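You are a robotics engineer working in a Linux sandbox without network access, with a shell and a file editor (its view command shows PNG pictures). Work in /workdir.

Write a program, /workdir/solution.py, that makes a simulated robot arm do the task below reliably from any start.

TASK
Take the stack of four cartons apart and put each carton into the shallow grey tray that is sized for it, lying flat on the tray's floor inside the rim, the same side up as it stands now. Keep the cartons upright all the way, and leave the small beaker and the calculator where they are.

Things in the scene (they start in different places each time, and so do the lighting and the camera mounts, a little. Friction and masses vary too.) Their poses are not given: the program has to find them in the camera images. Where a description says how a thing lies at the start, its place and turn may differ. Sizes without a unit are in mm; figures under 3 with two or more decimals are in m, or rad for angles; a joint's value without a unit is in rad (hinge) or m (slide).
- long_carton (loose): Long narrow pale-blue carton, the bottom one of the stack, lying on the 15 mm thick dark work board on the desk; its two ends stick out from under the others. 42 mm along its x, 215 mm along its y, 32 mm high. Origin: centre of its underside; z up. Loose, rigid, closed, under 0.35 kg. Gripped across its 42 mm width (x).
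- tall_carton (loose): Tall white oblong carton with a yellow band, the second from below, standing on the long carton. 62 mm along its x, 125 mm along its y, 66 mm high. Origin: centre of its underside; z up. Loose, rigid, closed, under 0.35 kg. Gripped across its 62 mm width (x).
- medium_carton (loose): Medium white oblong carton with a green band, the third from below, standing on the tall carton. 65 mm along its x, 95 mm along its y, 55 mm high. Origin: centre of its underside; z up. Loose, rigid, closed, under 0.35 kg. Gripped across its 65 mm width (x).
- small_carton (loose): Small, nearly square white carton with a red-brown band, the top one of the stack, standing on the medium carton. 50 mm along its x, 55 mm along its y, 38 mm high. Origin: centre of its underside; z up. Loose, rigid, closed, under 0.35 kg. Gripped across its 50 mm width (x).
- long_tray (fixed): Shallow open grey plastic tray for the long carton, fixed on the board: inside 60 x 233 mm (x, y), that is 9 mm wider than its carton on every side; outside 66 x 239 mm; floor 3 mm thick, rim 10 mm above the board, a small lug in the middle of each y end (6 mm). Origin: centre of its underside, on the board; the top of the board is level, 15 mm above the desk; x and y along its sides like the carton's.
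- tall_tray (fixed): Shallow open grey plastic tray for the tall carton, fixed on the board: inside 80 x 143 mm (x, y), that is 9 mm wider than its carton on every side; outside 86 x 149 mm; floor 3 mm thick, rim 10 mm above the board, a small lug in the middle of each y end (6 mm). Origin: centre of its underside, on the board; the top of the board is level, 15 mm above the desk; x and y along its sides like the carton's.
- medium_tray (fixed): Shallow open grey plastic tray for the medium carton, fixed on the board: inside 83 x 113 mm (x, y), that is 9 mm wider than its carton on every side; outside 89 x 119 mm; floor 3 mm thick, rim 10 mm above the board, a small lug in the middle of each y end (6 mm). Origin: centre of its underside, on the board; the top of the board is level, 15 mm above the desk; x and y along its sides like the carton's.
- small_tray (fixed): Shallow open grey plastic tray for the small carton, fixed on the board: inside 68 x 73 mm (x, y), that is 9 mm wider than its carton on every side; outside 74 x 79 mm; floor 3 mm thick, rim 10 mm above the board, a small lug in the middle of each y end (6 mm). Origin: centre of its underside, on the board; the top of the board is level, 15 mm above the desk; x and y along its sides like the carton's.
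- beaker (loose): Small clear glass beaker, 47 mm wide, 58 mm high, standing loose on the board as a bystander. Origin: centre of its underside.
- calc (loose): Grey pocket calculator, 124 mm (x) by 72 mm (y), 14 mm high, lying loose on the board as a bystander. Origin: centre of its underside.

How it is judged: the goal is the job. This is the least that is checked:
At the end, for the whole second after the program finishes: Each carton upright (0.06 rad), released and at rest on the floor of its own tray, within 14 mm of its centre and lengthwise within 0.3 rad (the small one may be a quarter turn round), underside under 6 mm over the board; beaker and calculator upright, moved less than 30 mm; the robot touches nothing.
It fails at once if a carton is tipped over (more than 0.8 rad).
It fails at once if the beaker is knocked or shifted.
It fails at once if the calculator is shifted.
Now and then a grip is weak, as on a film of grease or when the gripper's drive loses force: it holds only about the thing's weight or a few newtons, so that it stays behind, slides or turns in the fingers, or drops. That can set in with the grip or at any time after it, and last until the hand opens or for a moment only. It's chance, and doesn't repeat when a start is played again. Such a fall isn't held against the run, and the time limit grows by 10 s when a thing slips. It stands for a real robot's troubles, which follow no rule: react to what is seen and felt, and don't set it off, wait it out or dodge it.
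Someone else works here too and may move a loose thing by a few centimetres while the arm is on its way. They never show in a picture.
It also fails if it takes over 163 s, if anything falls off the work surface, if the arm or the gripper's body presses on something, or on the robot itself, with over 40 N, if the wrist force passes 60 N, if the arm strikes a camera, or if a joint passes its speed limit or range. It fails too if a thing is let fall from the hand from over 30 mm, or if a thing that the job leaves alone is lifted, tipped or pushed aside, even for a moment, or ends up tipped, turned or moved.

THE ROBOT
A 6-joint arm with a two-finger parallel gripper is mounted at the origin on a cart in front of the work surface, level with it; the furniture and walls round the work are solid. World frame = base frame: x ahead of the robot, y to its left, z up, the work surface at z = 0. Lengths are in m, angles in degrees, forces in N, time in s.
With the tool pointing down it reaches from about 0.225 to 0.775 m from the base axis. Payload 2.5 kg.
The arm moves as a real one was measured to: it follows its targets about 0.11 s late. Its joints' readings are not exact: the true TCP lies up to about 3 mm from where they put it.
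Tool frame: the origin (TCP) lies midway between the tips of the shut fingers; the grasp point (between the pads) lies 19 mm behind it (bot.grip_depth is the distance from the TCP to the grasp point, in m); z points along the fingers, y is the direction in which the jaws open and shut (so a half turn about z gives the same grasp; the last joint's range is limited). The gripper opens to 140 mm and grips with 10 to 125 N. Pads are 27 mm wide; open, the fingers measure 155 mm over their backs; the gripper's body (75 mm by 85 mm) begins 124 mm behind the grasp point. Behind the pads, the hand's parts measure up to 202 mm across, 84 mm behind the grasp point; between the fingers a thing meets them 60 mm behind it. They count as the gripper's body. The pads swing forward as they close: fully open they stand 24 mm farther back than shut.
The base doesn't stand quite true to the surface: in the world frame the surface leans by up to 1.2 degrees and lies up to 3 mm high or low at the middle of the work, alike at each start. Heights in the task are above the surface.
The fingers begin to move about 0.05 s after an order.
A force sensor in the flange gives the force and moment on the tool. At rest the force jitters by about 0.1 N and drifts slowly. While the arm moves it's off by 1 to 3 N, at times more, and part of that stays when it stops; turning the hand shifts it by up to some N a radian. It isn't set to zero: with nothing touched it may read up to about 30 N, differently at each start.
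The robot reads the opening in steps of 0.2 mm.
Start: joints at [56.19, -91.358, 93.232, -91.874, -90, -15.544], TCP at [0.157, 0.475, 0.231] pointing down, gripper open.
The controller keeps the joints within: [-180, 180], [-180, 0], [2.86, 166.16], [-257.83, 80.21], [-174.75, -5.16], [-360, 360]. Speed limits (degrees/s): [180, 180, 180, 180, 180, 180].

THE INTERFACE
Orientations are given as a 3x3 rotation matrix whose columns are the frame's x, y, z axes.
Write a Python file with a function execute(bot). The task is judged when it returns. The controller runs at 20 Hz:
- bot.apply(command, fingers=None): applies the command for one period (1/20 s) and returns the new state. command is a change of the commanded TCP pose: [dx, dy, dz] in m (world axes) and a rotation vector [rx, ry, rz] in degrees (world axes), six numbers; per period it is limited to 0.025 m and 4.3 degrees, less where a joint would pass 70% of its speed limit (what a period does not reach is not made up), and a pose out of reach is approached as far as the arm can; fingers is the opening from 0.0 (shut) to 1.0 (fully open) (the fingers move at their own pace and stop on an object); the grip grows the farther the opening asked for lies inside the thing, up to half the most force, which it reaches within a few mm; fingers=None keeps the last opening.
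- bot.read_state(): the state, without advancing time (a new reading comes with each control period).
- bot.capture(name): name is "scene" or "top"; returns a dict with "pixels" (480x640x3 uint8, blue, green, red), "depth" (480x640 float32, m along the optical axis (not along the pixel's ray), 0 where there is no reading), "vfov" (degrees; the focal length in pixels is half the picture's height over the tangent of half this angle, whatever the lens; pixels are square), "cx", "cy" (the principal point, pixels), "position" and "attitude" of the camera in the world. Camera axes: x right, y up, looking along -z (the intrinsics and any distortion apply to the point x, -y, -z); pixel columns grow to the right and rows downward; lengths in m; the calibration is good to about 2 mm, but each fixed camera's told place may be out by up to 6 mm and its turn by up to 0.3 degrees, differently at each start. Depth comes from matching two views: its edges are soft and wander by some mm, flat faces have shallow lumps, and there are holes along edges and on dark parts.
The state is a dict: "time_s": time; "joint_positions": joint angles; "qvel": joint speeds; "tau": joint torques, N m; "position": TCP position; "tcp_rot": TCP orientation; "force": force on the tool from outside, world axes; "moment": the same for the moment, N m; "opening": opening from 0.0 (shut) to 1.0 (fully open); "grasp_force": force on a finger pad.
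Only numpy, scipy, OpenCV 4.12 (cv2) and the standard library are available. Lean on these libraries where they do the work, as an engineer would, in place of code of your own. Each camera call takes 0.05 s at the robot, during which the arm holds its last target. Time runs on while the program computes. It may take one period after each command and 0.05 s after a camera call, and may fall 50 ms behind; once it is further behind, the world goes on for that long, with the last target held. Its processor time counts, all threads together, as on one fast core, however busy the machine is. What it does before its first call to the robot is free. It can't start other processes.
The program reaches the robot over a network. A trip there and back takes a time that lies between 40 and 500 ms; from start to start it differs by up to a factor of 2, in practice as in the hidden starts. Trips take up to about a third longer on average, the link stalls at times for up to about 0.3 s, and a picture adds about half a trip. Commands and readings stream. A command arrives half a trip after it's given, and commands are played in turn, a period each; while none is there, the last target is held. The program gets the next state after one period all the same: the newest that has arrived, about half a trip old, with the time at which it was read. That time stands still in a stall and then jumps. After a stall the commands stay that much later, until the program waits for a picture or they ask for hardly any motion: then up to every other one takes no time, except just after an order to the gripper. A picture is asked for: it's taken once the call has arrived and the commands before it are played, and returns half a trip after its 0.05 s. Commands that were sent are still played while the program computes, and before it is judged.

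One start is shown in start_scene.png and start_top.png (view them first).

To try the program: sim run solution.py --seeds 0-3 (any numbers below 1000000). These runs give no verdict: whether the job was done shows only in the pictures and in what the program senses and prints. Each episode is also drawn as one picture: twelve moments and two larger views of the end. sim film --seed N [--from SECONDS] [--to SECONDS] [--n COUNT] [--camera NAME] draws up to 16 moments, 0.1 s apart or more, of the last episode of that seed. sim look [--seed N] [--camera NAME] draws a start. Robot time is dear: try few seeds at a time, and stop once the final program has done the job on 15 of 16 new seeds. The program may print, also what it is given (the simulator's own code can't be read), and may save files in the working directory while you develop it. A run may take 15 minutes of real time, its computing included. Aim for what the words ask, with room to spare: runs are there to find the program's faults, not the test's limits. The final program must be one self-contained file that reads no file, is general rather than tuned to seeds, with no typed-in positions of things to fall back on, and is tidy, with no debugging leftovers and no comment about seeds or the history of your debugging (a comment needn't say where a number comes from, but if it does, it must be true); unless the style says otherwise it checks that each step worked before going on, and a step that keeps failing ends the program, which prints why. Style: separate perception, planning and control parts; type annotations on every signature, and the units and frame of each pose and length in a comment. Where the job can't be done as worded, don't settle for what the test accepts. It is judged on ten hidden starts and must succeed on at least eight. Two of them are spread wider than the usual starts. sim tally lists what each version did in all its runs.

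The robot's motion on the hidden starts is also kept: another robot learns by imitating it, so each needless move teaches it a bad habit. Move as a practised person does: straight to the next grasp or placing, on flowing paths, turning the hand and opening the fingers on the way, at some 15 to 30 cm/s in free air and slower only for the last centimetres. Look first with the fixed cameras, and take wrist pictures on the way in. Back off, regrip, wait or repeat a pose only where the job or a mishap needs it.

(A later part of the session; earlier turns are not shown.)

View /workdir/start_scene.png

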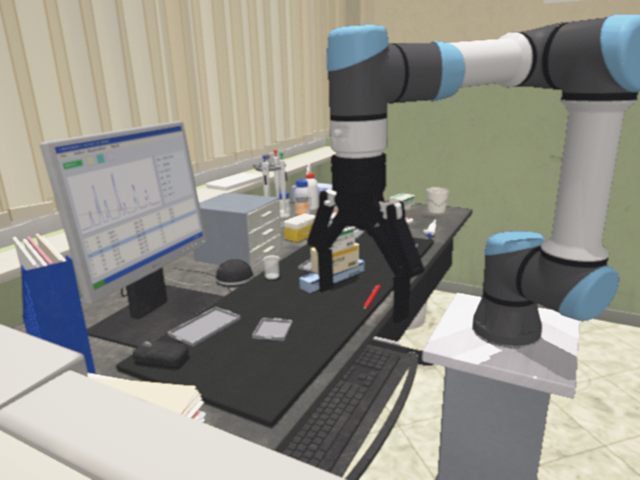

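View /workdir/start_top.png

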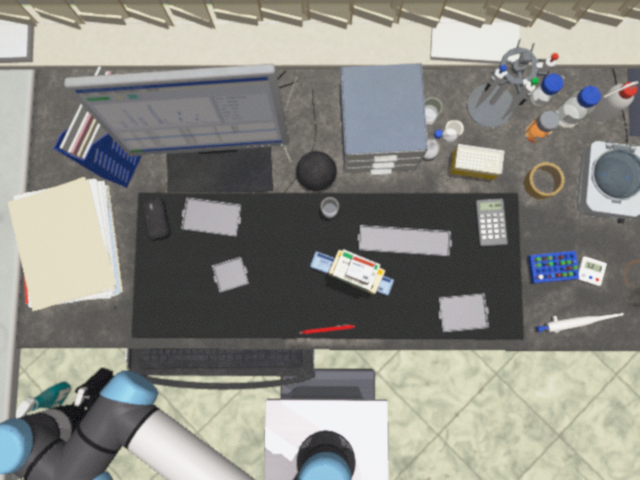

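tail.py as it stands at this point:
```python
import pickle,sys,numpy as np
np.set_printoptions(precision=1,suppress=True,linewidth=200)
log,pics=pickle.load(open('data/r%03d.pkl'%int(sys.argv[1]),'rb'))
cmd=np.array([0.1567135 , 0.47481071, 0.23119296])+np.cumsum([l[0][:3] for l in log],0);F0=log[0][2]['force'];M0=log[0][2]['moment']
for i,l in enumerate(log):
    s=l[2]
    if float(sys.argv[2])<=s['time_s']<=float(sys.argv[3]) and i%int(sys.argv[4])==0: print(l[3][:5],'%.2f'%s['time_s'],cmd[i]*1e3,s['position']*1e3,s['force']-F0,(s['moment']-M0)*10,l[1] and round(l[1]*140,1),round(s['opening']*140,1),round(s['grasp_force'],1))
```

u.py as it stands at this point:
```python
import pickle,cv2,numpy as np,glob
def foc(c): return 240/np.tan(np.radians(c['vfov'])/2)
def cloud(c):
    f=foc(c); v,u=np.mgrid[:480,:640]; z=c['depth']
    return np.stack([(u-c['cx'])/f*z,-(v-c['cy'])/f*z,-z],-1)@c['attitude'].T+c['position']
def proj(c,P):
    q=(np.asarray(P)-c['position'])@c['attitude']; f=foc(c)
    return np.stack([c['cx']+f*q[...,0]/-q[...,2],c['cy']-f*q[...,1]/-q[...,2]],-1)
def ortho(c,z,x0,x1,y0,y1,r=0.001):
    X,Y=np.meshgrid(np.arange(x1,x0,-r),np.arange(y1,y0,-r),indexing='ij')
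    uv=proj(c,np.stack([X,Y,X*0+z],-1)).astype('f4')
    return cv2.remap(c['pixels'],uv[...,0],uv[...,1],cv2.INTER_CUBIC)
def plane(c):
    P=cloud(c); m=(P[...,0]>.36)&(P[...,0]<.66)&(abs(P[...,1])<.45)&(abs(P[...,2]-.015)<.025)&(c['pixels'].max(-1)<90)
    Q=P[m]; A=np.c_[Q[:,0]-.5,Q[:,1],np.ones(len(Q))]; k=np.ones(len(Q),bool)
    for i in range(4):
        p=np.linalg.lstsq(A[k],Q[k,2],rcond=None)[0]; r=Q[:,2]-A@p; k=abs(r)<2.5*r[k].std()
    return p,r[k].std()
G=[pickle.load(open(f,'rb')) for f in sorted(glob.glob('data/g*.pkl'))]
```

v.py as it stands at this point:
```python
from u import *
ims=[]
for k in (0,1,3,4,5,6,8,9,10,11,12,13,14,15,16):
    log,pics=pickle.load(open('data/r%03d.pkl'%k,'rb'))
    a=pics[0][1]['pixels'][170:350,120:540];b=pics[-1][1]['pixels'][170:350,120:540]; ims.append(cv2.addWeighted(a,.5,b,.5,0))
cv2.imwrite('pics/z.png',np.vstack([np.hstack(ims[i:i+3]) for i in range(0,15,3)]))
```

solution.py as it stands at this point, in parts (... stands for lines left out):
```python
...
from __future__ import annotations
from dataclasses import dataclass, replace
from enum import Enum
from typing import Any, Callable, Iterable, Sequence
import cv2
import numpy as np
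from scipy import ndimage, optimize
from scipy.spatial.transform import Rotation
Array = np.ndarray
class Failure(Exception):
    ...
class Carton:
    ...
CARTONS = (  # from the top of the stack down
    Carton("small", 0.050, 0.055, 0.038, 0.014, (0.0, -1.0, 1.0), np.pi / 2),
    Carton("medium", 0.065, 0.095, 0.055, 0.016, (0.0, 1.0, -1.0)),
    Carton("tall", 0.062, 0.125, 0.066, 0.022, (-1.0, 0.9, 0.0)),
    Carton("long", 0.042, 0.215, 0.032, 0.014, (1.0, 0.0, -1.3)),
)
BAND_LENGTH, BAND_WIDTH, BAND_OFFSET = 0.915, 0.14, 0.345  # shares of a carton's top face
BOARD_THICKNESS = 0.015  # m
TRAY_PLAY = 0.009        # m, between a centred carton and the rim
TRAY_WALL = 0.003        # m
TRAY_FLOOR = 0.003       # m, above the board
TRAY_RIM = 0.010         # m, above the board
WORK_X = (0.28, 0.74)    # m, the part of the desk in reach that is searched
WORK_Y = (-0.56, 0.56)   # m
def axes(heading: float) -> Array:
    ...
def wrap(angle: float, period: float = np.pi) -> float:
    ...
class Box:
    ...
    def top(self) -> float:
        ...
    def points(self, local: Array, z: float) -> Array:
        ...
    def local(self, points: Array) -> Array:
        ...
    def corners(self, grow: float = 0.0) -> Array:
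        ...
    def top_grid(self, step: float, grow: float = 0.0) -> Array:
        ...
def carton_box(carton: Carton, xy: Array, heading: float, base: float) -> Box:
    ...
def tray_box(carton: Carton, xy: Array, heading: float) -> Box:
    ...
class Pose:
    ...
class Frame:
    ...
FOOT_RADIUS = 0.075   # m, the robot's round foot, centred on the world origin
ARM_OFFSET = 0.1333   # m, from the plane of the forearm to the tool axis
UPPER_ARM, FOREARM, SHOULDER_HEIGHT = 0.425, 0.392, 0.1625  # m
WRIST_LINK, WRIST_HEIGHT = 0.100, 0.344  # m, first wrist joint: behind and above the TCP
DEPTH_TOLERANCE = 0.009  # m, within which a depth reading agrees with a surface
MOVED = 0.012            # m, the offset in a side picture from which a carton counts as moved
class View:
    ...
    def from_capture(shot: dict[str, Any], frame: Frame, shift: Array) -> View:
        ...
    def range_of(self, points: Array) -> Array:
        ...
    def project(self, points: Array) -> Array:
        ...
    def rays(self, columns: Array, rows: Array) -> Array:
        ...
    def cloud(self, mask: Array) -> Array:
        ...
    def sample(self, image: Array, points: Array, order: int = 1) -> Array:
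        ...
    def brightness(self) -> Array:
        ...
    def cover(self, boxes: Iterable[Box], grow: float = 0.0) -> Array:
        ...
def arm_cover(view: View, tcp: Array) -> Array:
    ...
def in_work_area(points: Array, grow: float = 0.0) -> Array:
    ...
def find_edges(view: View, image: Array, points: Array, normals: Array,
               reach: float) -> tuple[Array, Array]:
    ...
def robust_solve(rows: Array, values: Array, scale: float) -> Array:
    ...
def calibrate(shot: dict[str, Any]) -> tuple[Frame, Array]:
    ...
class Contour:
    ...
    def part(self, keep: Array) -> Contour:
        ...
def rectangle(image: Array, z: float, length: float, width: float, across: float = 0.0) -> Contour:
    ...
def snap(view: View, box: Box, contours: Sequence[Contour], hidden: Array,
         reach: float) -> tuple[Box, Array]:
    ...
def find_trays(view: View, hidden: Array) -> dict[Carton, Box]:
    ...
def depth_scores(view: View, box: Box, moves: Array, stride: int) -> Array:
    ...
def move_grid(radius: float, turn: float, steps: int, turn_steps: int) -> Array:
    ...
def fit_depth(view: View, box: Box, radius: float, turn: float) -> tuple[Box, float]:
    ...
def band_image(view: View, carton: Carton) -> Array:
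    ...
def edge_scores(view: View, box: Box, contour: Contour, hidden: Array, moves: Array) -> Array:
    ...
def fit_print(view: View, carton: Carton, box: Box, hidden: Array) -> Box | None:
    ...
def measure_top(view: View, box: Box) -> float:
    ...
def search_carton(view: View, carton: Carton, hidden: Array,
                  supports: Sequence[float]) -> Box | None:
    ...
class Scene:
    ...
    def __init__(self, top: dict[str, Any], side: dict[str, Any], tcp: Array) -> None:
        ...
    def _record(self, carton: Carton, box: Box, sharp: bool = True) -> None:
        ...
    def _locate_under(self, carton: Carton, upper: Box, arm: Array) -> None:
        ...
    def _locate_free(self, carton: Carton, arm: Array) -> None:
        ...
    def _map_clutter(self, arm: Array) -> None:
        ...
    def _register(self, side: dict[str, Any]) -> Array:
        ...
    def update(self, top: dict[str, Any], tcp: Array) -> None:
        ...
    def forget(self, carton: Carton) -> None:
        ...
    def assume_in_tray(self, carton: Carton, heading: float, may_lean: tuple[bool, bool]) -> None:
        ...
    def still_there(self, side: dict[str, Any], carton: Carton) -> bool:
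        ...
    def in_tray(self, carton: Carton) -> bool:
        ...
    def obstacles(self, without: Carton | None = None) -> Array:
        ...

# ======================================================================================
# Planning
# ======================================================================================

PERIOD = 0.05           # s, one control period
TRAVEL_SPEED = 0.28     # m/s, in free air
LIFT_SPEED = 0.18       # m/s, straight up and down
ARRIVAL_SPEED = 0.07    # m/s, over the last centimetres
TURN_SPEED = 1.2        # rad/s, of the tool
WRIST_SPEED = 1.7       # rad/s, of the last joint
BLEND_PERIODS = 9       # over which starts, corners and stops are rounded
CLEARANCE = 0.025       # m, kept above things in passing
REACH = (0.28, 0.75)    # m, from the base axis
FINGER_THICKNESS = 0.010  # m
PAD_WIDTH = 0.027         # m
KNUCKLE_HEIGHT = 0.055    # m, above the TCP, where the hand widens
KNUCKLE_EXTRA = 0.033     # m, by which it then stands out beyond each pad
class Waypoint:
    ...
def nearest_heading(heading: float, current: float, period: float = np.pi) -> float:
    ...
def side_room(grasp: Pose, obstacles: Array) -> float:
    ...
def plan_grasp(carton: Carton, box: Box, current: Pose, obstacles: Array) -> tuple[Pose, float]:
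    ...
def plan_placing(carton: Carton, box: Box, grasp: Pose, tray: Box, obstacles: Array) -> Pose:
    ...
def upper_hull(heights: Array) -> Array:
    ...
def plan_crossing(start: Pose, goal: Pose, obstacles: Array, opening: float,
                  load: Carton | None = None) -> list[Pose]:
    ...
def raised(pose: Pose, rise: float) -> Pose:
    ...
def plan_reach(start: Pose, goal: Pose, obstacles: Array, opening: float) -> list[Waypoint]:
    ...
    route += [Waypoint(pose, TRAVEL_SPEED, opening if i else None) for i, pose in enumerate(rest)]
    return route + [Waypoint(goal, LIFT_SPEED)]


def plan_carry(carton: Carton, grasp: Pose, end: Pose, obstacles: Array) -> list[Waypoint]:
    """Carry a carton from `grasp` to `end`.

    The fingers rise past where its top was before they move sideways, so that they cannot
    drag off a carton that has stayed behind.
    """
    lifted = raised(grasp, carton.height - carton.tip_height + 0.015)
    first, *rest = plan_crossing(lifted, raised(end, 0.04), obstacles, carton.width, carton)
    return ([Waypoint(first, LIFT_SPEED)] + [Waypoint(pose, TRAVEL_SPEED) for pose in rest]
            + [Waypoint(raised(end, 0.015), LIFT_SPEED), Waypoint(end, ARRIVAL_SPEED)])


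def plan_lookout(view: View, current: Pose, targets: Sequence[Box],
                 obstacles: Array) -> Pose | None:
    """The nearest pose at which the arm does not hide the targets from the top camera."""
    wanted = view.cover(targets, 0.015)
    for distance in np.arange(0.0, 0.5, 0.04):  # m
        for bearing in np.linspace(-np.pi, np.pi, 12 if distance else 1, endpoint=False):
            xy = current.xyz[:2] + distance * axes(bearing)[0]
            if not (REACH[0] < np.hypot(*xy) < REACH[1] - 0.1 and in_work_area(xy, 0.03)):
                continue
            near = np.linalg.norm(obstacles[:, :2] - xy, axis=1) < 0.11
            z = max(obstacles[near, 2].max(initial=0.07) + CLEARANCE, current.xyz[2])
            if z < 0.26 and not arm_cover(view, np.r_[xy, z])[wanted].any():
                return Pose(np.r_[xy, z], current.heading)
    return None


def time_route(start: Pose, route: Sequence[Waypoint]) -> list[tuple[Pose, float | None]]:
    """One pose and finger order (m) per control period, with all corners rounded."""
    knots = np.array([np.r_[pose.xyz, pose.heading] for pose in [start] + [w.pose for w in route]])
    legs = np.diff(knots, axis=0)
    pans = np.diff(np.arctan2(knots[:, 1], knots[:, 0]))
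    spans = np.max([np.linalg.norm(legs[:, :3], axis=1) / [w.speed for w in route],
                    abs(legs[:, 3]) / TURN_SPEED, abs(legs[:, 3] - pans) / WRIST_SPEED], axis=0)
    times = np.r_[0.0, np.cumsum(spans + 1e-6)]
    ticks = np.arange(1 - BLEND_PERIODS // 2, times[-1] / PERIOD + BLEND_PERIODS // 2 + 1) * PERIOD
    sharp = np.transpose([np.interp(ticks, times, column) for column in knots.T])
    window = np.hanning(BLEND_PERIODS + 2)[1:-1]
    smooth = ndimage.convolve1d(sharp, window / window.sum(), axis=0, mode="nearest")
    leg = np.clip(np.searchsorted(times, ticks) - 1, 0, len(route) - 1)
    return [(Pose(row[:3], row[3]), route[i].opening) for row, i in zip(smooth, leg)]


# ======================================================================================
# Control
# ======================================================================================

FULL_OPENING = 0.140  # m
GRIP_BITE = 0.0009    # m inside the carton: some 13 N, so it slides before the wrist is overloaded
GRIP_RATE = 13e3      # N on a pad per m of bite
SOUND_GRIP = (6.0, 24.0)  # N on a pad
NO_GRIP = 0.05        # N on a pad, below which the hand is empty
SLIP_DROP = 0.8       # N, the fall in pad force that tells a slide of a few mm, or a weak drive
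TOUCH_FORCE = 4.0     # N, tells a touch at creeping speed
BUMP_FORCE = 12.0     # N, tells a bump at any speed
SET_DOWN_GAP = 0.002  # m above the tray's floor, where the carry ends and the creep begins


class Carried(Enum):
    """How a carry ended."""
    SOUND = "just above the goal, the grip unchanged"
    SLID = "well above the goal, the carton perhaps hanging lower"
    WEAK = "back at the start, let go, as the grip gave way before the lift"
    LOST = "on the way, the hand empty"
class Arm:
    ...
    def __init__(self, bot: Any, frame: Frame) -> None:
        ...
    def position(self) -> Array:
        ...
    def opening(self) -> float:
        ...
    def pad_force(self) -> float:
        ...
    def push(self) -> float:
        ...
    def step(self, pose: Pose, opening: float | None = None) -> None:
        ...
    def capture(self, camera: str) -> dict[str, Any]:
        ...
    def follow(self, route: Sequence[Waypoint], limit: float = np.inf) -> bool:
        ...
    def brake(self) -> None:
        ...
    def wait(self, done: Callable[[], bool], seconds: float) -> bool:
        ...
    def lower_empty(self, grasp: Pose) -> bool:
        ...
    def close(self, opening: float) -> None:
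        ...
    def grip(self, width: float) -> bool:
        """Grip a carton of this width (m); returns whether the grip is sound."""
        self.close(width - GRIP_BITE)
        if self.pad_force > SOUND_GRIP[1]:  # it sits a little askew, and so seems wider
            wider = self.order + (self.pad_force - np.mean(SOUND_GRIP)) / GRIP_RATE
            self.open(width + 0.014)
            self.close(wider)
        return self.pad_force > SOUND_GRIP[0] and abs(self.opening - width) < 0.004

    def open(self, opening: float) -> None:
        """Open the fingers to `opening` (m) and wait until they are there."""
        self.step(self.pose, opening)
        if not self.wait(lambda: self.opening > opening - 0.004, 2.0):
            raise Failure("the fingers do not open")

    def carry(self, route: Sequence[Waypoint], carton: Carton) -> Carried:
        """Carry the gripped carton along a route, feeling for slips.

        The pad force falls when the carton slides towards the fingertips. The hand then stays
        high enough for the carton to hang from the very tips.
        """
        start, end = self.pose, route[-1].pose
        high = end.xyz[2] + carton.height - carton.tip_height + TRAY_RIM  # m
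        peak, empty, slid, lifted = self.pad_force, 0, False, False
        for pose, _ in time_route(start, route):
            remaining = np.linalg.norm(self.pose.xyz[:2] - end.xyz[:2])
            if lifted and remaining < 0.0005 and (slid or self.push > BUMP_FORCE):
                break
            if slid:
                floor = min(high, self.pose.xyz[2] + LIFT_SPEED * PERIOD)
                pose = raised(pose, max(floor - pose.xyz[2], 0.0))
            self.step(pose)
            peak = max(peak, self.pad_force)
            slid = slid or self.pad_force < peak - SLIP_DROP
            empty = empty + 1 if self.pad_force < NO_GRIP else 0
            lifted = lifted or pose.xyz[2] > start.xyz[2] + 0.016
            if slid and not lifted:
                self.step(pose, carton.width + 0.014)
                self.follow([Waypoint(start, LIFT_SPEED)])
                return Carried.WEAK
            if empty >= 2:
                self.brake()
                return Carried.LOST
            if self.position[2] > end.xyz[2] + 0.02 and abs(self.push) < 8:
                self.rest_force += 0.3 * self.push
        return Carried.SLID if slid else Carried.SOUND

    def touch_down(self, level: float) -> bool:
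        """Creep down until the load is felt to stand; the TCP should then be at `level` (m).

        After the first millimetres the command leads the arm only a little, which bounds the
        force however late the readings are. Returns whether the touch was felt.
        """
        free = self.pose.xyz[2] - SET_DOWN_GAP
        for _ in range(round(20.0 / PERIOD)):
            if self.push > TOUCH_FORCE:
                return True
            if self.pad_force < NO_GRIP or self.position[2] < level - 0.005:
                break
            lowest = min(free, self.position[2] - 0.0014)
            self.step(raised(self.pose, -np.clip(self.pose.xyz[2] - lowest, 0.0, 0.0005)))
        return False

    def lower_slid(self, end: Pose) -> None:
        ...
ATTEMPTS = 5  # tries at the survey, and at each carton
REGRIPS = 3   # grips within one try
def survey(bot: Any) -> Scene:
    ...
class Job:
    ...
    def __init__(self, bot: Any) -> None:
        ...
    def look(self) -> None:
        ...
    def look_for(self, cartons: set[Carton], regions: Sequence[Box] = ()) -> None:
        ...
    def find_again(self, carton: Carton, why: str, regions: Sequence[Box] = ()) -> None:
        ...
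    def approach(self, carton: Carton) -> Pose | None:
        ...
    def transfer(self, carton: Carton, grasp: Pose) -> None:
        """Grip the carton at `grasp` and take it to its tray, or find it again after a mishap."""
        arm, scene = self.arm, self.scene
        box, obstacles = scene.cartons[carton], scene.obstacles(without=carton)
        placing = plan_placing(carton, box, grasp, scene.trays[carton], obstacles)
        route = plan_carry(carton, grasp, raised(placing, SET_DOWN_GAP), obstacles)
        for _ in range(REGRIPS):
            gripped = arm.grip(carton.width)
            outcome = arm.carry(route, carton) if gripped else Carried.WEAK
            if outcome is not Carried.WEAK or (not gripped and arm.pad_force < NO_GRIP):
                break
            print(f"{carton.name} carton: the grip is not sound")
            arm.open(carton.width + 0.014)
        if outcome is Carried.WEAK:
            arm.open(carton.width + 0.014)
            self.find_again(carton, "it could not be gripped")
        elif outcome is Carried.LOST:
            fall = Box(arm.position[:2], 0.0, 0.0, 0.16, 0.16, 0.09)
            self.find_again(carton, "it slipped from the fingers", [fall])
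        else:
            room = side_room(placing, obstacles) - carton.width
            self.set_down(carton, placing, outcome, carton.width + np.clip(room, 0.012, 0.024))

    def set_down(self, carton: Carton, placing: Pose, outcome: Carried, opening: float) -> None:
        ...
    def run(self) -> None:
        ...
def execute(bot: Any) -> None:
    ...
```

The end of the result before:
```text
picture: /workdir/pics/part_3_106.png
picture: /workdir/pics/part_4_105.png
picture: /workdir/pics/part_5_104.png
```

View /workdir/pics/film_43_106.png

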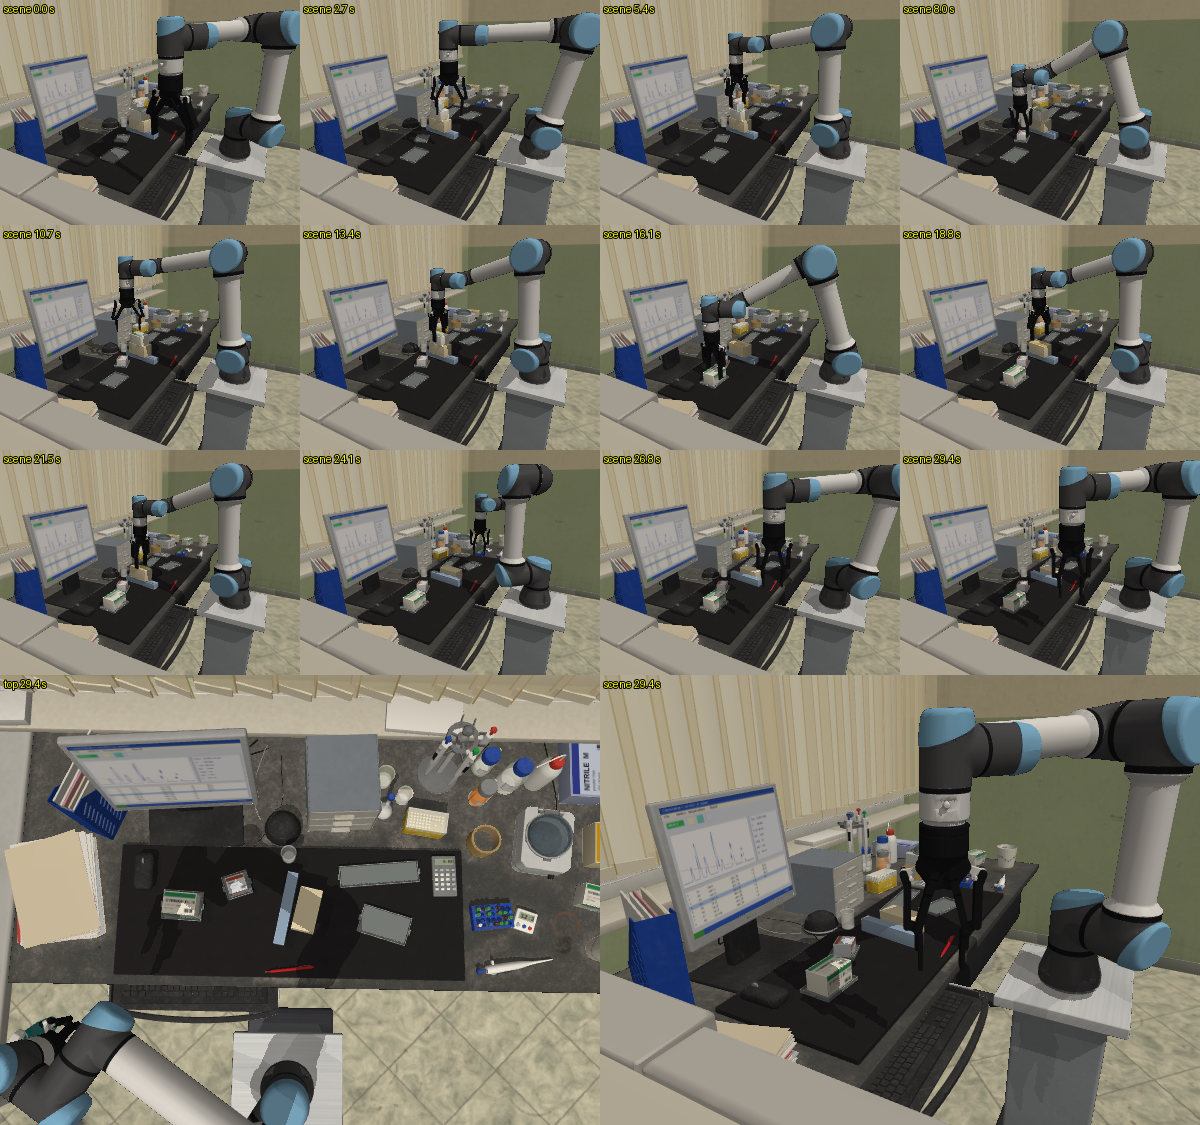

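```bash
cd /workdir; sim film --seed 106 --from 21.0 --to 22.5 --n 16; python3 - <<'E'
import cv2,numpy as np
im=cv2.imread('pics/part_6_106.png'); print(im.shape)
t=[cv2.resize(im[r*225+70:r*225+160,c*300+100:c*300+200],None,fx=4,fy=4,interpolation=cv2.INTER_CUBIC) for r in range(4) for c in range(4)]
cv2.imwrite('pics/z.png',np.vstack([np.hstack(t[i:i+4]) for i in range(0,16,4)]))
im=cv2.imread('pics/film_43_106.png'); cv2.imwrite('pics/all.png',cv2.resize(im[840:980,220:420],None,fx=5,fy=5,interpolation=cv2.INTER_CUBIC))
E
```

View /workdir/pics/z.png

View /workdir/pics/all.png

View /workdir/pics/part_4_105.png

```text
picture: /workdir/pics/part_6_106.png
(900, 1200, 3)
```

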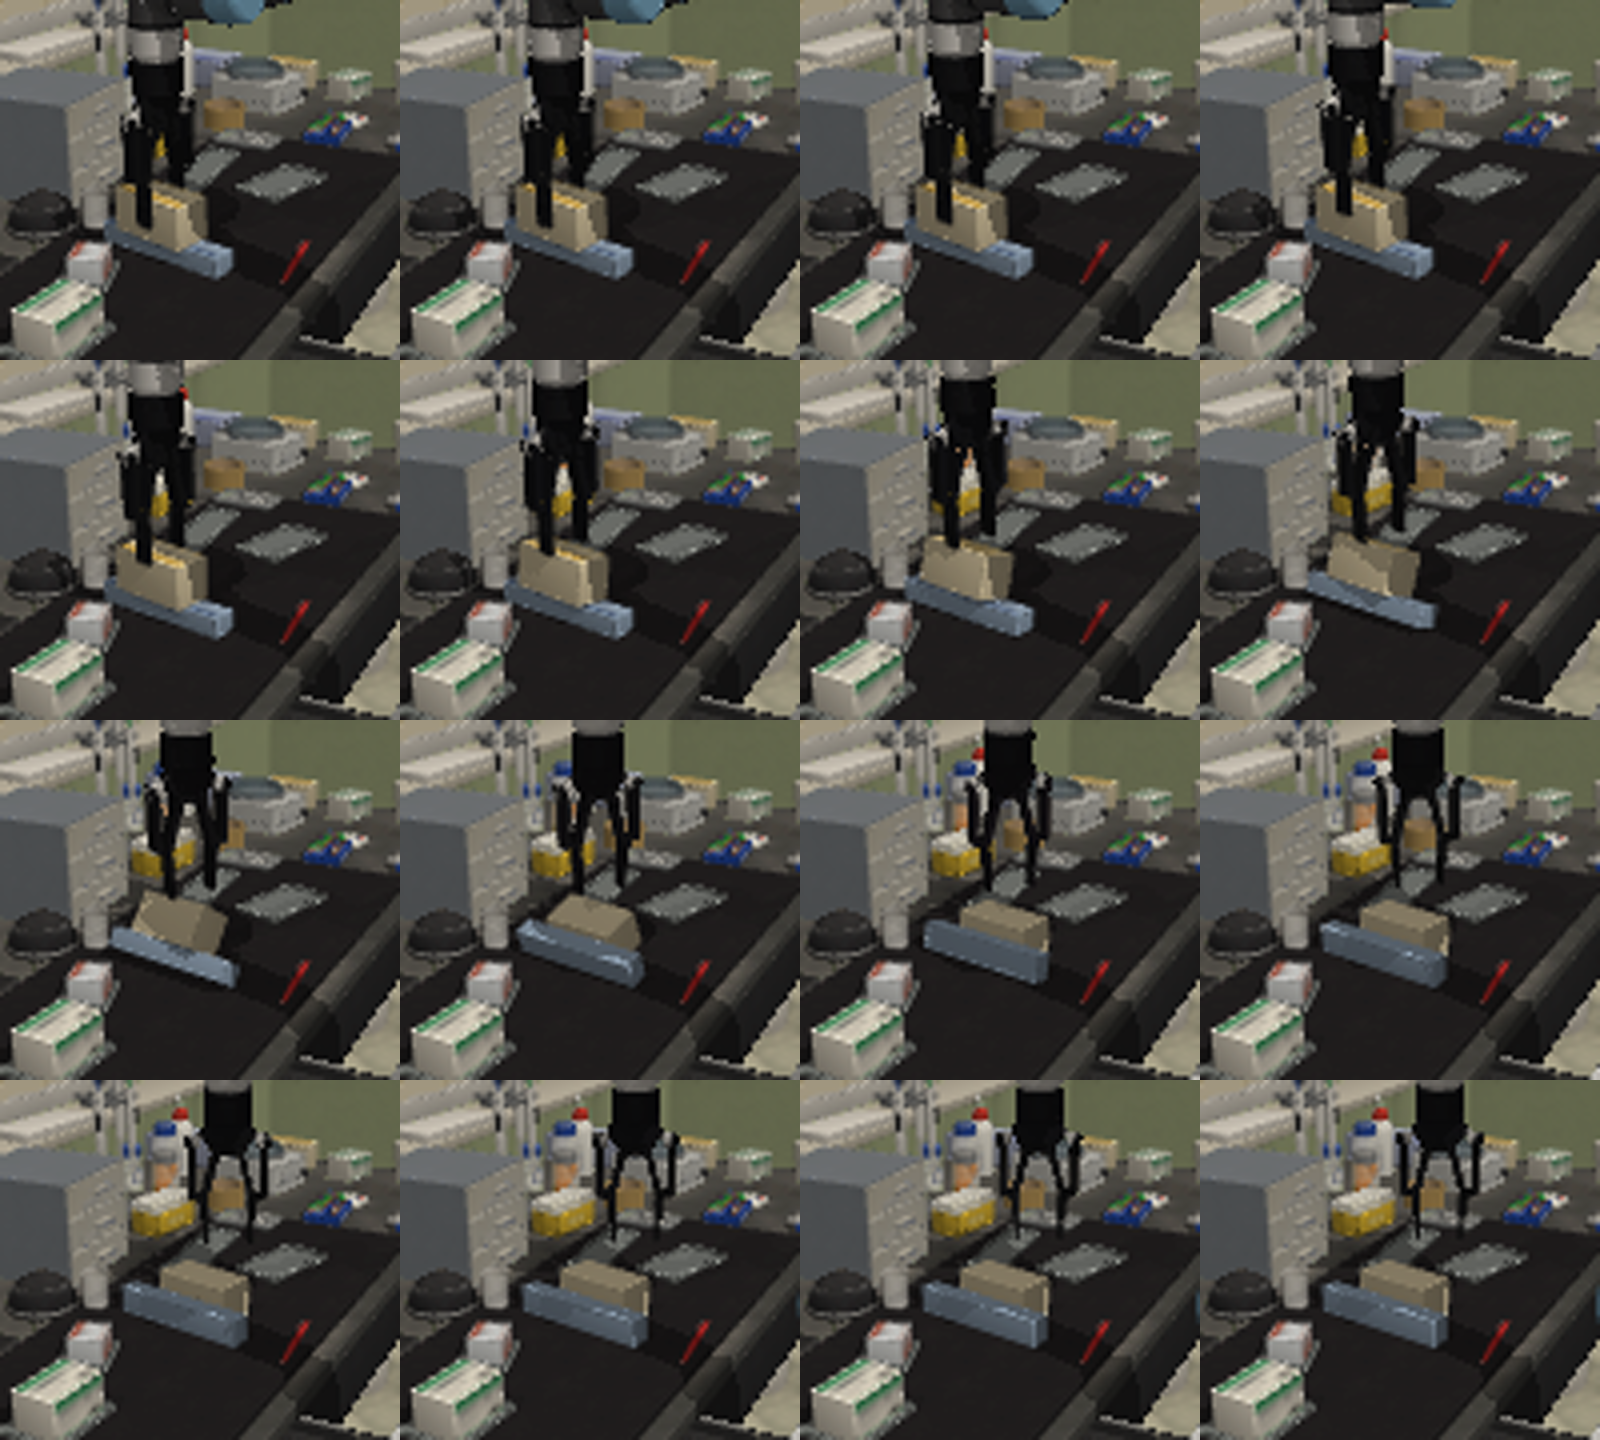

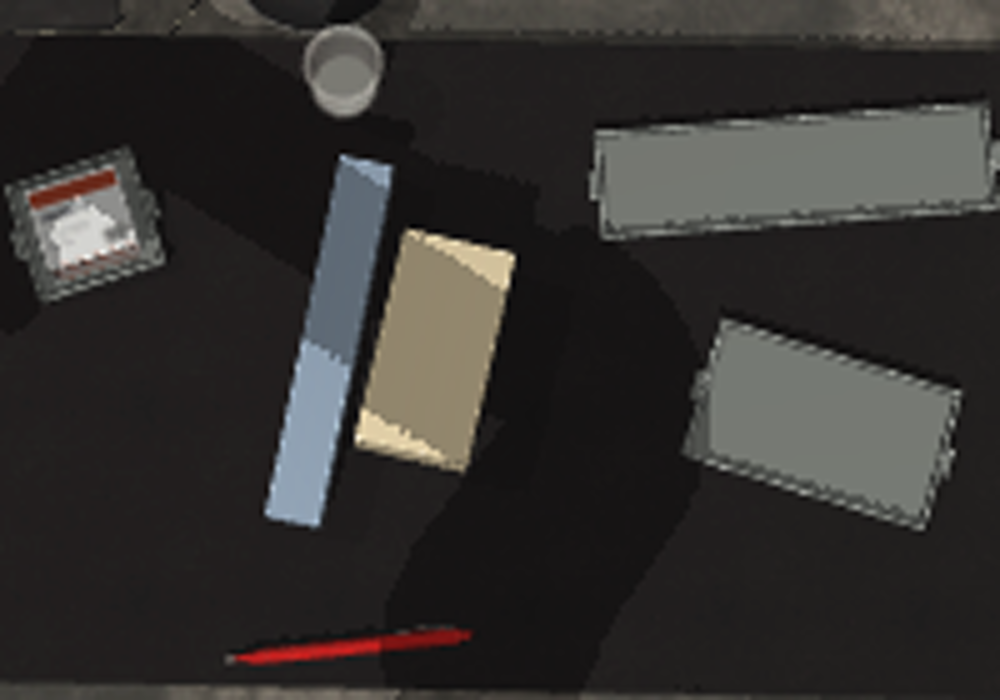

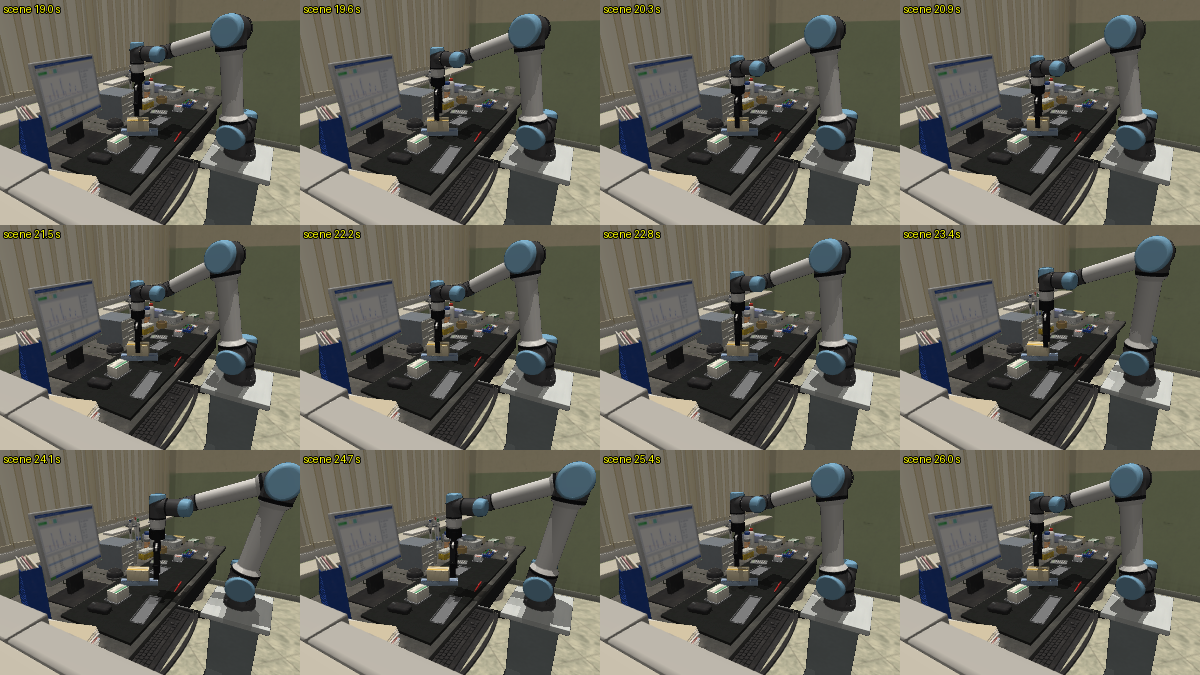

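```bash
cd /workdir; cp solution.py data/v_prev.py; python3 - <<'E'
s=open('solution.py').read()
def rep(a,b):
    global s
    assert s.count(a)==1,a
    s=s.replace(a,b)
a=s.index("    The fingers rise past where its top was"); b=s.index("def plan_lookout")
s=s[:a]+'''    It is eased off its support, so that a weak grip is felt before the hand has gone far. The
    fingers then rise well past where its top was before they move sideways, so that they
    cannot drag over a carton that has stayed behind.
    """
    lifted = raised(grasp, carton.height - carton.tip_height + 0.028)
    first, *rest = plan_crossing(lifted, raised(end, 0.04), obstacles, carton.width, carton)
    return ([Waypoint(raised(grasp, 0.022), LIFT_OFF_SPEED), Waypoint(first, LIFT_SPEED)]
            + [Waypoint(pose, TRAVEL_SPEED) for pose in rest]
            + [Waypoint(raised(end, 0.015), LIFT_SPEED), Waypoint(end, ARRIVAL_SPEED)])


'''+s[b:]
rep("TURN_SPEED = 1.2 ","LIFT_OFF_SPEED = 0.04   # m/s, over the first centimetres with a load\nTURN_SPEED = 1.2 ")
rep("LIFT_SPEED = 0.18 ","LIFT_SPEED = 0.16 ")
rep('''        self.close(width - GRIP_BITE)
        if self.pad_force > SOUND_GRIP[1]:  # it sits a little askew, and so seems wider
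            wider = self.order + (self.pad_force - np.mean(SOUND_GRIP)) / GRIP_RATE
            self.open(width + 0.014)
            self.close(wider)
''','''        self.close(width - GRIP_BITE)
        if self.pad_force > SOUND_GRIP[1]:  # it sits a little askew, and so seems wider
            wider = self.order + (self.pad_force - np.mean(SOUND_GRIP)) / GRIP_RATE
            self.open(width + 0.014)
            self.close(wider)
            if self.pad_force < SOUND_GRIP[0]:  # the first grip has squared it up
                self.close(width - GRIP_BITE)
''')
rep('''    def carry(self, route: Sequence[Waypoint], carton: Carton) -> Carried:
        """Carry the gripped carton along a route, feeling for slips.

        The pad force falls when the carton slides towards the fingertips. The hand then stays
        high enough for the carton to hang from the very tips.
''','''    def carry(self, route: Sequence[Waypoint], carton: Carton, wide: float) -> Carried:
        """Carry the gripped carton along a route, feeling for slips.

        The pad force falls when the carton slides towards the fingertips. At lift-off the hand
        then opens to `wide` (m) and goes back; later it stays high enough for the carton to
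        hang from the very tips.
''')
rep("start.xyz[2] + 0.016","start.xyz[2] + 0.032")
rep('''                self.step(pose, carton.width + 0.014)
                self.follow([Waypoint(start, LIFT_SPEED)])
''','''                self.step(pose, wide)
                self.follow([Waypoint(start, ARRIVAL_SPEED)])
''')
rep("as the grip gave way before the lift","as the grip gave way at lift-off")
rep("level - 0.005:","level - 0.003:")
rep('''        for _ in range(REGRIPS):''','''        wide = arm.order
        for _ in range(REGRIPS):''')
rep("arm.carry(route, carton) if","arm.carry(route, carton, wide) if")
rep('''sound")
            arm.open(carton.width + 0.014)
        if outcome is Carried.WEAK:
            arm.open(carton.width + 0.014)
''','''sound")
            arm.open(wide)
        if outcome is Carried.WEAK:
            arm.open(wide)
''')
open('solution.py','w').write(s)
E
cat > inj3.py <<'E'
# stay-behind stand-in: fingers let go at lift-off; the reported pad force falls as a real slide's does
import sys; sys.path.insert(0,'/workdir')
import numpy as np, dev, importlib
importlib.reload(dev)
S=dev.S
def execute(b):
    done=set(); ca=S.Arm.carry
    def carry(s,route,c,wide):
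        if c in done: return ca(s,route,c,wide)
        done.add(c); ap0=s.bot.apply; n=[0]; z0=s.state['position'][2]; F=s.pad_force; top=[0,0]
        def apply(cmd,f=None):
            n[0]+=1
            st=ap0(cmd,(c.width+.001)/.14 if n[0]==1 else f); top[0]+=cmd[2]; top[1]=max(top)
            return dict(st,grasp_force=max(F-200*max(st['position'][2]-z0,0),0))
        s.bot.apply=apply
        try: return ca(s,route,c,wide)
        finally: s.bot.apply=ap0; print(' maxlift %.0f'%(top[1]*1e3),end='')
    S.Arm.carry=carry
    dev.execute(b)
E
sim run inj3.py --seeds 105-106 | grep -v drawn
```

```text
seed 105: ran (52.85 s, 0.72 s of it while the program computed)
  peaks (forces smoothed over 0.04 s; joint_speed as a share of its limit): {'wrist_N': 28.92, 'joint_speed': 0.52}
  printed:
      3.8 side small True 0.01 | grip True 49.5 F12 | maxlift 19 carry WEAK F10 |small carton: the grip is not sound
     grip True 49.5 F12 | carry SOUND F12 | touch True 2.2 0.0
     11.6 look cpu 0.13  small [0. 0.] -0.0 medium tall long
     14.5 side medium True 0.01 | grip True 64.7 F16 | maxlift 19 carry WEAK F15 |medium carton: the grip is not sound
     grip True 64.6 F14 | carry SOUND F14 | touch True -0.9 -2.1
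     22.0 look cpu 0.03  small [-1.1 -2.2] 0.2
     24.1 side tall True 0.02 | grip True 63.2 F15 | maxlift 19 carry WEAK F14 |tall carton: the grip is not sound
     grip True 63.6 F15 | carry WEAK F0 |tall carton: the grip is not sound
     grip True 61.8 F18 | carry WEAK F0 |tall carton: the grip is not sound
    tall carton: it could not be gripped
     33.3 look cpu 0.11  small [-1.  -1.8] -0.1 medium [-1.  -1.5] 0.2 tall long
     34.8 side tall True 0.01 | grip True 61.6 F15 | carry SOUND F15 | touch True 0.9 -0.2
     39.9 look cpu 0.09  small [-1.  -2.2] 0.5 medium [-0.9 -1.5] 0.3 long
     42.0 side long True 0.01 | grip True 41.5 F11 | maxlift 26 carry WEAK F8 |long carton: the grip is not sound
     grip True 41.5 F11 | carry SOUND F11 | touch True -0.1 -1.5
     49.5 look cpu 0.09  small [-1.  -1.9] -0.1 medium [-1.  -1.5] 0.3 tall [-0.9  0.3] -0.5
     51.5 look cpu 0.13  small [-1.  -2.1] 0.4 medium [-1.  -1.5] 0.3 tall [-1.   0.3] -0.6 long [-1.3 -0.9] -0.4
    all four cartons have been seen in their trays
    saved r 22
seed 106: ran (45.71 s, 0.57 s of it while the program computed)
  peaks (forces smoothed over 0.04 s; joint_speed as a share of its limit): {'wrist_N': 25.82, 'joint_speed': 0.54}
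  printed:
      4.0 side small True 0.01 | grip True 49.5 F12 | maxlift 19 carry WEAK F10 |small carton: the grip is not sound
     grip True 49.5 F12 | carry SOUND F12 | touch True -0.1 -1.4
     11.4 look cpu 0.01  small [0. 0.] -0.0 medium tall long
     13.9 side medium True 0.01 | grip True 64.6 F14 | maxlift 19 carry WEAK F13 |medium carton: the grip is not sound
     grip True 64.6 F14 | carry SOUND F15 | touch True 0.2 -1.2
     21.4 look cpu 0.07  tall long
     23.9 side tall True 0.02 | grip True 61.6 F16 | maxlift 19 carry WEAK F14 |tall carton: the grip is not sound
     grip True 61.6 F16 | carry SOUND F16 | touch True -0.0 -1.4
     31.8 look cpu 0.09  small [-0.6  0.8] -1.6 medium [-1.2 -1.1] -0.5 long
     34.3 side long True 0.02 | grip True 41.5 F11 | maxlift 31 carry WEAK F8 |long carton: the grip is not sound
     grip True 41.5 F11 | carry SOUND F11 | touch True 0.0 -1.4
     42.1 look cpu 0.09  small [-0.5  0.7] -1.8 medium [-1.2 -1.1] -0.5
     44.3 look cpu 0.12  small [-0.5  0.7] -1.5 medium [-1.3 -1.1] -0.5 tall [-1.8  0.6] -0.1 long [-0.3  1.6] 0.0
    all four cartons have been seen in their trays
    saved r 21
2 run
```

```bash
cd /workdir; python3 tail.py 22 24.8 32 2 | cut -c1-12,34-200; cat > v.py <<'E'
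from u import *
import solution as S
log,pics=pickle.load(open('data/r022.pkl','rb'))
sc=S.Scene(pics[0][1],pics[1][1],pics[1][3]['position']); T=S.CARTONS[2]; ims=[]
def show():
    b=sc.cartons[T]; print(np.round(b.xy*1e3,1),np.degrees(S.wrap(b.heading)),T in sc.sharp)
    v=sc.view; u0,v0=v.project(np.r_[b.xy,.1]).astype(int); k=7
    im=cv2.resize(v.pixels[v0-35:v0+35,u0-35:u0+35].astype('u1'),None,fx=k,fy=k,interpolation=cv2.INTER_CUBIC)
    p=(v.project(b.corners()[4:])-[u0-35,v0-35]+.5)*k-.5; cv2.polylines(im,[np.round(p).astype('i4')],True,(255,0,0),1); ims.append(im)
show(); n=0
for name,shot,i,st in pics[2:]:
    if name=='top' and n<3:
        if n<2: c=S.CARTONS[n]; sc.assume_in_tray(c,sc.trays[c].heading,(0,0))
        sc.update(shot,(st['position']-sc.frame.origin)@sc.frame.rotation); show(); n+=1
cv2.imwrite('pics/z.png',np.hstack(ims))
E
python3 v.py
```

View /workdir/pics/z.png

```text
lower 24.87 551.5  76.4 112.3] [ 3.2 -2.3 -1.3] [-1.2  0.8  0. ] None 112.0 0.0
lower 24.98 551.7  76.6  98.7] [ 3.3 -2.6 -0.3] [-1.2  0.5  0.1] None 112.0 0.0
lower 25.08 551.9  76.7  88.6] [ 3.5 -1.8  0.4] [-1.4  0.3  0.4] None 112.0 0.0
lower 25.18 552.   76.7  80. ] [ 2.4 -2.4 -0.3] [-1.2  0.1  0.2] None 112.0 0.0
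grip 25.27 [52.1  76.8  74.7] [ 2.8 -2.   0.1] [-1.2  0.1  0.2] None 112.0 0.0
grip 25.38 [52.2  76.8  71.7] [ 2.3 -2.2  0.9] [-1.2 -0.1  0.3] None 112.0 0.0
grip 25.48 [52.2  76.8  70.9] [ 2.2 -1.8  0. ] [-1.2 -0.1  0.3] None 104.1 0.0
grip 25.58 [52.3  76.8  70.8] [ 2.2 -1.8  0.7] [-1.2 -0.1  0.4] None 79.2 0.0
grip 25.68 [52.6  76.6  71.3] [ 0.1 -2.9  8.5] [-4.5  7.8 -1.2] None 62.6 35.0
grip 25.78 [52.6  76.6  71.3] [ 1.6 -3.3  6.6] [-4.5  3.5 -1.2] 76.0 62.4 36.3
grip 25.88 [52.6  76.6  71.3] [ 1.7 -3.4  6.4] [-4.4  3.4 -1.1] None 62.4 36.4
grip 25.98 [52.6  76.6  71.3] [ 2.1 -2.9  6.4] [-4.4  3.4 -1. ] None 62.4 36.4
grip 26.07 [52.3  76.8  70.9] [ 2.7 -2.2  0.2] [-1.1  0.2  0.1] None 75.7 0.0
grip 26.18 [52.3  76.8  70.8] [ 2.8 -2.3  0. ] [-1.1  0.2  0.2] None 76.0 0.0
grip 26.28 [52.3  76.8  70.8] [ 2.8 -2.3  0.4] [-1.2  0.3  0.2] None 76.0 0.0
grip 26.38 [52.3  76.8  70.8] [ 2.5 -2.4 -0. ] [-1.2  0.2  0.1] None 68.1 0.0
grip 26.47 [52.4  76.7  71. ] [ 2.  -2.6  2.7] [-3.7  1.5 -0.8] None 63.2 15.3
carry 26.57 552.4  76.7  71. ] [ 2.1 -2.8  2.5] [-3.6  1.4 -0.7] None 63.2 15.3
carry 26.68 552.4  76.7  71. ] [ 2.1 -2.7  2.5] [-3.6  1.2 -0.7] None 63.2 15.3
carry 26.77 552.4  76.7  71. ] [ 2.4 -3.   2. ] [-3.6  0.8 -0.6] None 63.2 15.2
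carry 26.87 552.3  76.7  71.1] [ 3.3 -2.  -1.4] [-2.2 -0.7  0.3] None 63.2 14.6
carry 26.98 552.1  76.8  71.9] [ 2.8 -2.  -1.7] [-1.4  0.3  0.4] None 63.2 14.6
carry 27.07 552.   76.8  74.3] [ 3.3 -1.9 -2.7] [-1.3  0.5  0.3] None 63.2 14.6
carry 27.18 552.   76.7  78. ] [ 3.2 -1.9 -1.9] [-1.3  0.2  0.3] 112.0 63.2 14.6
carry 27.28 551.9  76.7  81.8] [ 3.3 -1.8 -1.9] [-1.3  0.4  0.3] None 63.2 14.6
carry 27.38 551.8  76.7  85.6] [ 3.  -2.1 -3.1] [-1.2  0.7  0.2] None 63.2 14.6
carry 27.48 552.   76.6  88.9] [ 3.1 -1.7  0.1] [-1.4  0.5  0.4] None 81.5 0.0
carry 27.58 552.   76.6  89. ] [ 2.6 -1.8 -0.1] [-1.3  0.8  0.4] None 106.6 0.0
carry 27.67 552.   76.7  87.7] [ 2.5 -1.7  0.7] [-1.3  0.3  0.4] None 112.0 0.0
carry 27.78 552.1  76.7  83. ] [ 2.9 -1.4  0.7] [-1.3  0.1  0.3] None 112.0 0.0
carry 27.88 552.1  76.7  78.1] [ 2.7 -1.9  0.1] [-1.3  0.1  0.3] None 112.0 0.0
grip 27.98 [52.2  76.8  73.7] [ 3.6 -1.6  0.3] [-1.2  0.2  0.3] 61.1 112.0 0.0
grip 28.07 [52.2  76.8  71.5] [ 2.8 -1.8  0. ] [-1.2  0.2  0.3] None 112.0 0.0
grip 28.18 [52.2  76.8  70.9] [ 2.8 -2.3  0.1] [-1.3  0.2  0.2] None 112.0 0.0
grip 28.28 [52.3  76.8  70.8] [ 2.7 -2.2  0.2] [-1.2  0.   0.2] None 93.8 0.0
grip 28.38 [52.3  76.8  70.8] [ 2.8 -1.9  0.4] [-1.2  0.2  0.2] None 70.9 0.0
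grip 28.48 [52.4  76.8  71.1] [ 1.2 -1.7  4.5] [ 0.3  5.5 -0.6] None 62.6 40.1
grip 28.58 [52.4  76.9  71.1] [ 1.  -1.9  4.4] [ 0.3  5.5 -0.7] None 62.6 40.1
grip 28.68 [52.4  76.9  71.1] [ 1.  -2.   4.5] [ 0.3  5.5 -0.6] None 62.6 40.1
grip 28.77 [52.3  76.8  71. ] [ 3.4 -2.5 -0.2] [-1.3  0.4  0.1] None 66.6 0.0
grip 28.88 [52.3  76.8  70.8] [ 3.4 -1.9 -0.4] [-1.2  0.6  0.2] 63.0 76.0 0.0
grip 28.98 [52.3  76.8  70.8] [ 3.8 -2.  -0.4] [-1.2  0.5  0.1] None 76.0 0.0
grip 29.07 [52.3  76.8  70.8] [ 3.6 -2.  -0.3] [-1.3  0.6  0.1] None 76.0 0.0
grip 29.17 [52.3  76.8  70.8] [ 0.9 -0.8  6.1] [ 3.   7.2 -1.3] None 64.1 6.8
carry 29.28 552.3  76.9  71. ] [ 1.9 -1.7  2.4] [ 0.1  4.5 -0.8] None 63.6 15.0
carry 29.38 552.3  76.8  70.9] [ 3.5 -2.2 -0.4] [-1.1  0.6  0.1] None 63.1 0.0
carry 29.48 552.3  76.8  70.8] [ 3.2 -2.2  0.1] [-1.1  0.4  0.1] None 63.1 0.0
carry 29.57 552.3  76.8  70.9] [ 3.4 -1.8 -0.1] [-1.2  0.4  0.1] None 63.1 0.0
carry 29.68 552.2  76.8  71.2] [ 3.5 -1.9  0.1] [-1.2  0.4  0.1] None 67.1 0.0
carry 29.77 552.3  76.8  71.4] [ 3.3 -1.9 -0.1] [-1.2  0.5  0.3] None 91.6 0.0
carry 29.88 552.3  76.8  71.3] [ 3.8 -2.  -0.3] [-1.3  0.5  0.2] None 111.7 0.0
grip 29.98 [52.3  76.8  71.1] [ 3.4 -1.7 -0.3] [-1.3  0.5  0.3] 61.1 112.0 0.0
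grip 30.08 [52.3  76.8  70.9] [ 3.2 -1.6 -0. ] [-1.3  0.5  0.4] None 112.0 0.0
grip 30.16 [52.3  76.8  70.8] [ 3.2 -1.8 -0.4] [-1.3  0.6  0.4] None 112.0 0.0
grip 30.28 [52.3  76.8  70.8] [ 2.9 -1.7 -0.6] [-1.3  0.5  0.4] None 93.8 0.0
grip 30.38 [52.3  76.8  70.8] [ 3.  -1.7 -0.6] [-1.3  0.5  0.4] None 70.9 0.0
grip 30.48 [52.3  76.8  70.9] [ 2.5 -1.5  2. ] [-0.4  3.6  0.7] None 61.8 17.9
carry 30.58 552.3  76.8  70.9] [ 2.5 -1.7  1.8] [-0.5  3.5  0.7] None 61.8 17.9
carry 30.68 552.3  76.8  70.9] [ 3.1 -1.6  0.7] [-1.   1.7 -0.1] 112.0 61.6 15.3
carry 30.77 552.3  76.8  70.9] [ 3.  -2.3  0.5] [-0.9  1.4 -0.1] None 61.6 15.3
carry 30.87 552.3  76.8  71. ] [ 3.7 -2.3 -2. ] [-1.6 -0.5  0.1] None 61.6 15.3
carry 30.98 552.3  76.8  71.4] [ 3.7 -2.5 -0.7] [-1.3  0.8  0. ] None 77.7 0.0
carry 31.06 552.3  76.8  71.4] [ 3.6 -2.2 -0.2] [-1.1  1.   0.1] None 98.6 0.0
carry 31.18 552.3  76.8  71.2] [ 3.7 -2.2 -0.7] [-1.2  0.8 -0. ] None 112.0 0.0
carry 31.28 552.3  76.8  71. ] [ 3.9 -2.4 -0.6] [-1.2  0.7  0.1] None 112.0 0.0
carry 31.38 552.3  76.8  70.9] [ 3.5 -2.4 -0.3] [-1.3  0.7  0.1] None 112.0 0.0
carry 31.48 552.3  76.8  70.8] [ 3.7 -2.4 -0.7] [-1.2  0.6  0. ] None 112.0 0.0
carry 31.57 552.2  76.8  71. ] [ 3.6 -1.8 -0.7] [-1.1  0.5  0.1] None 112.0 0.0
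carry 31.68 552.1  76.8  72.9] [ 3.6 -2.7 -0.8] [-1.2  0.6 -0. ] None 112.0 0.0
carry 31.78 551.9  76.7  80.1] [ 3.  -1.6 -1.6] [-1.4  0.6  0.5] None 112.0 0.0
carry 31.88 551.7  76.6  92.3] [ 3.7 -2.2 -1.3] [-1.2  0.5  0.2] None 112.0 0.0
carry 31.98 551.4  76.6 107.3] [ 3.5 -1.5 -0.4] [-1.5  0.4  0.4] None 112.0 0.0
[554.6  68.3] 26.453965887924827 True
[553.5  77.3] 35.651628834210506 True
[553.5  77.3] 35.651628834210506 True
[552.1  73.3] 34.963617112212404 True
```

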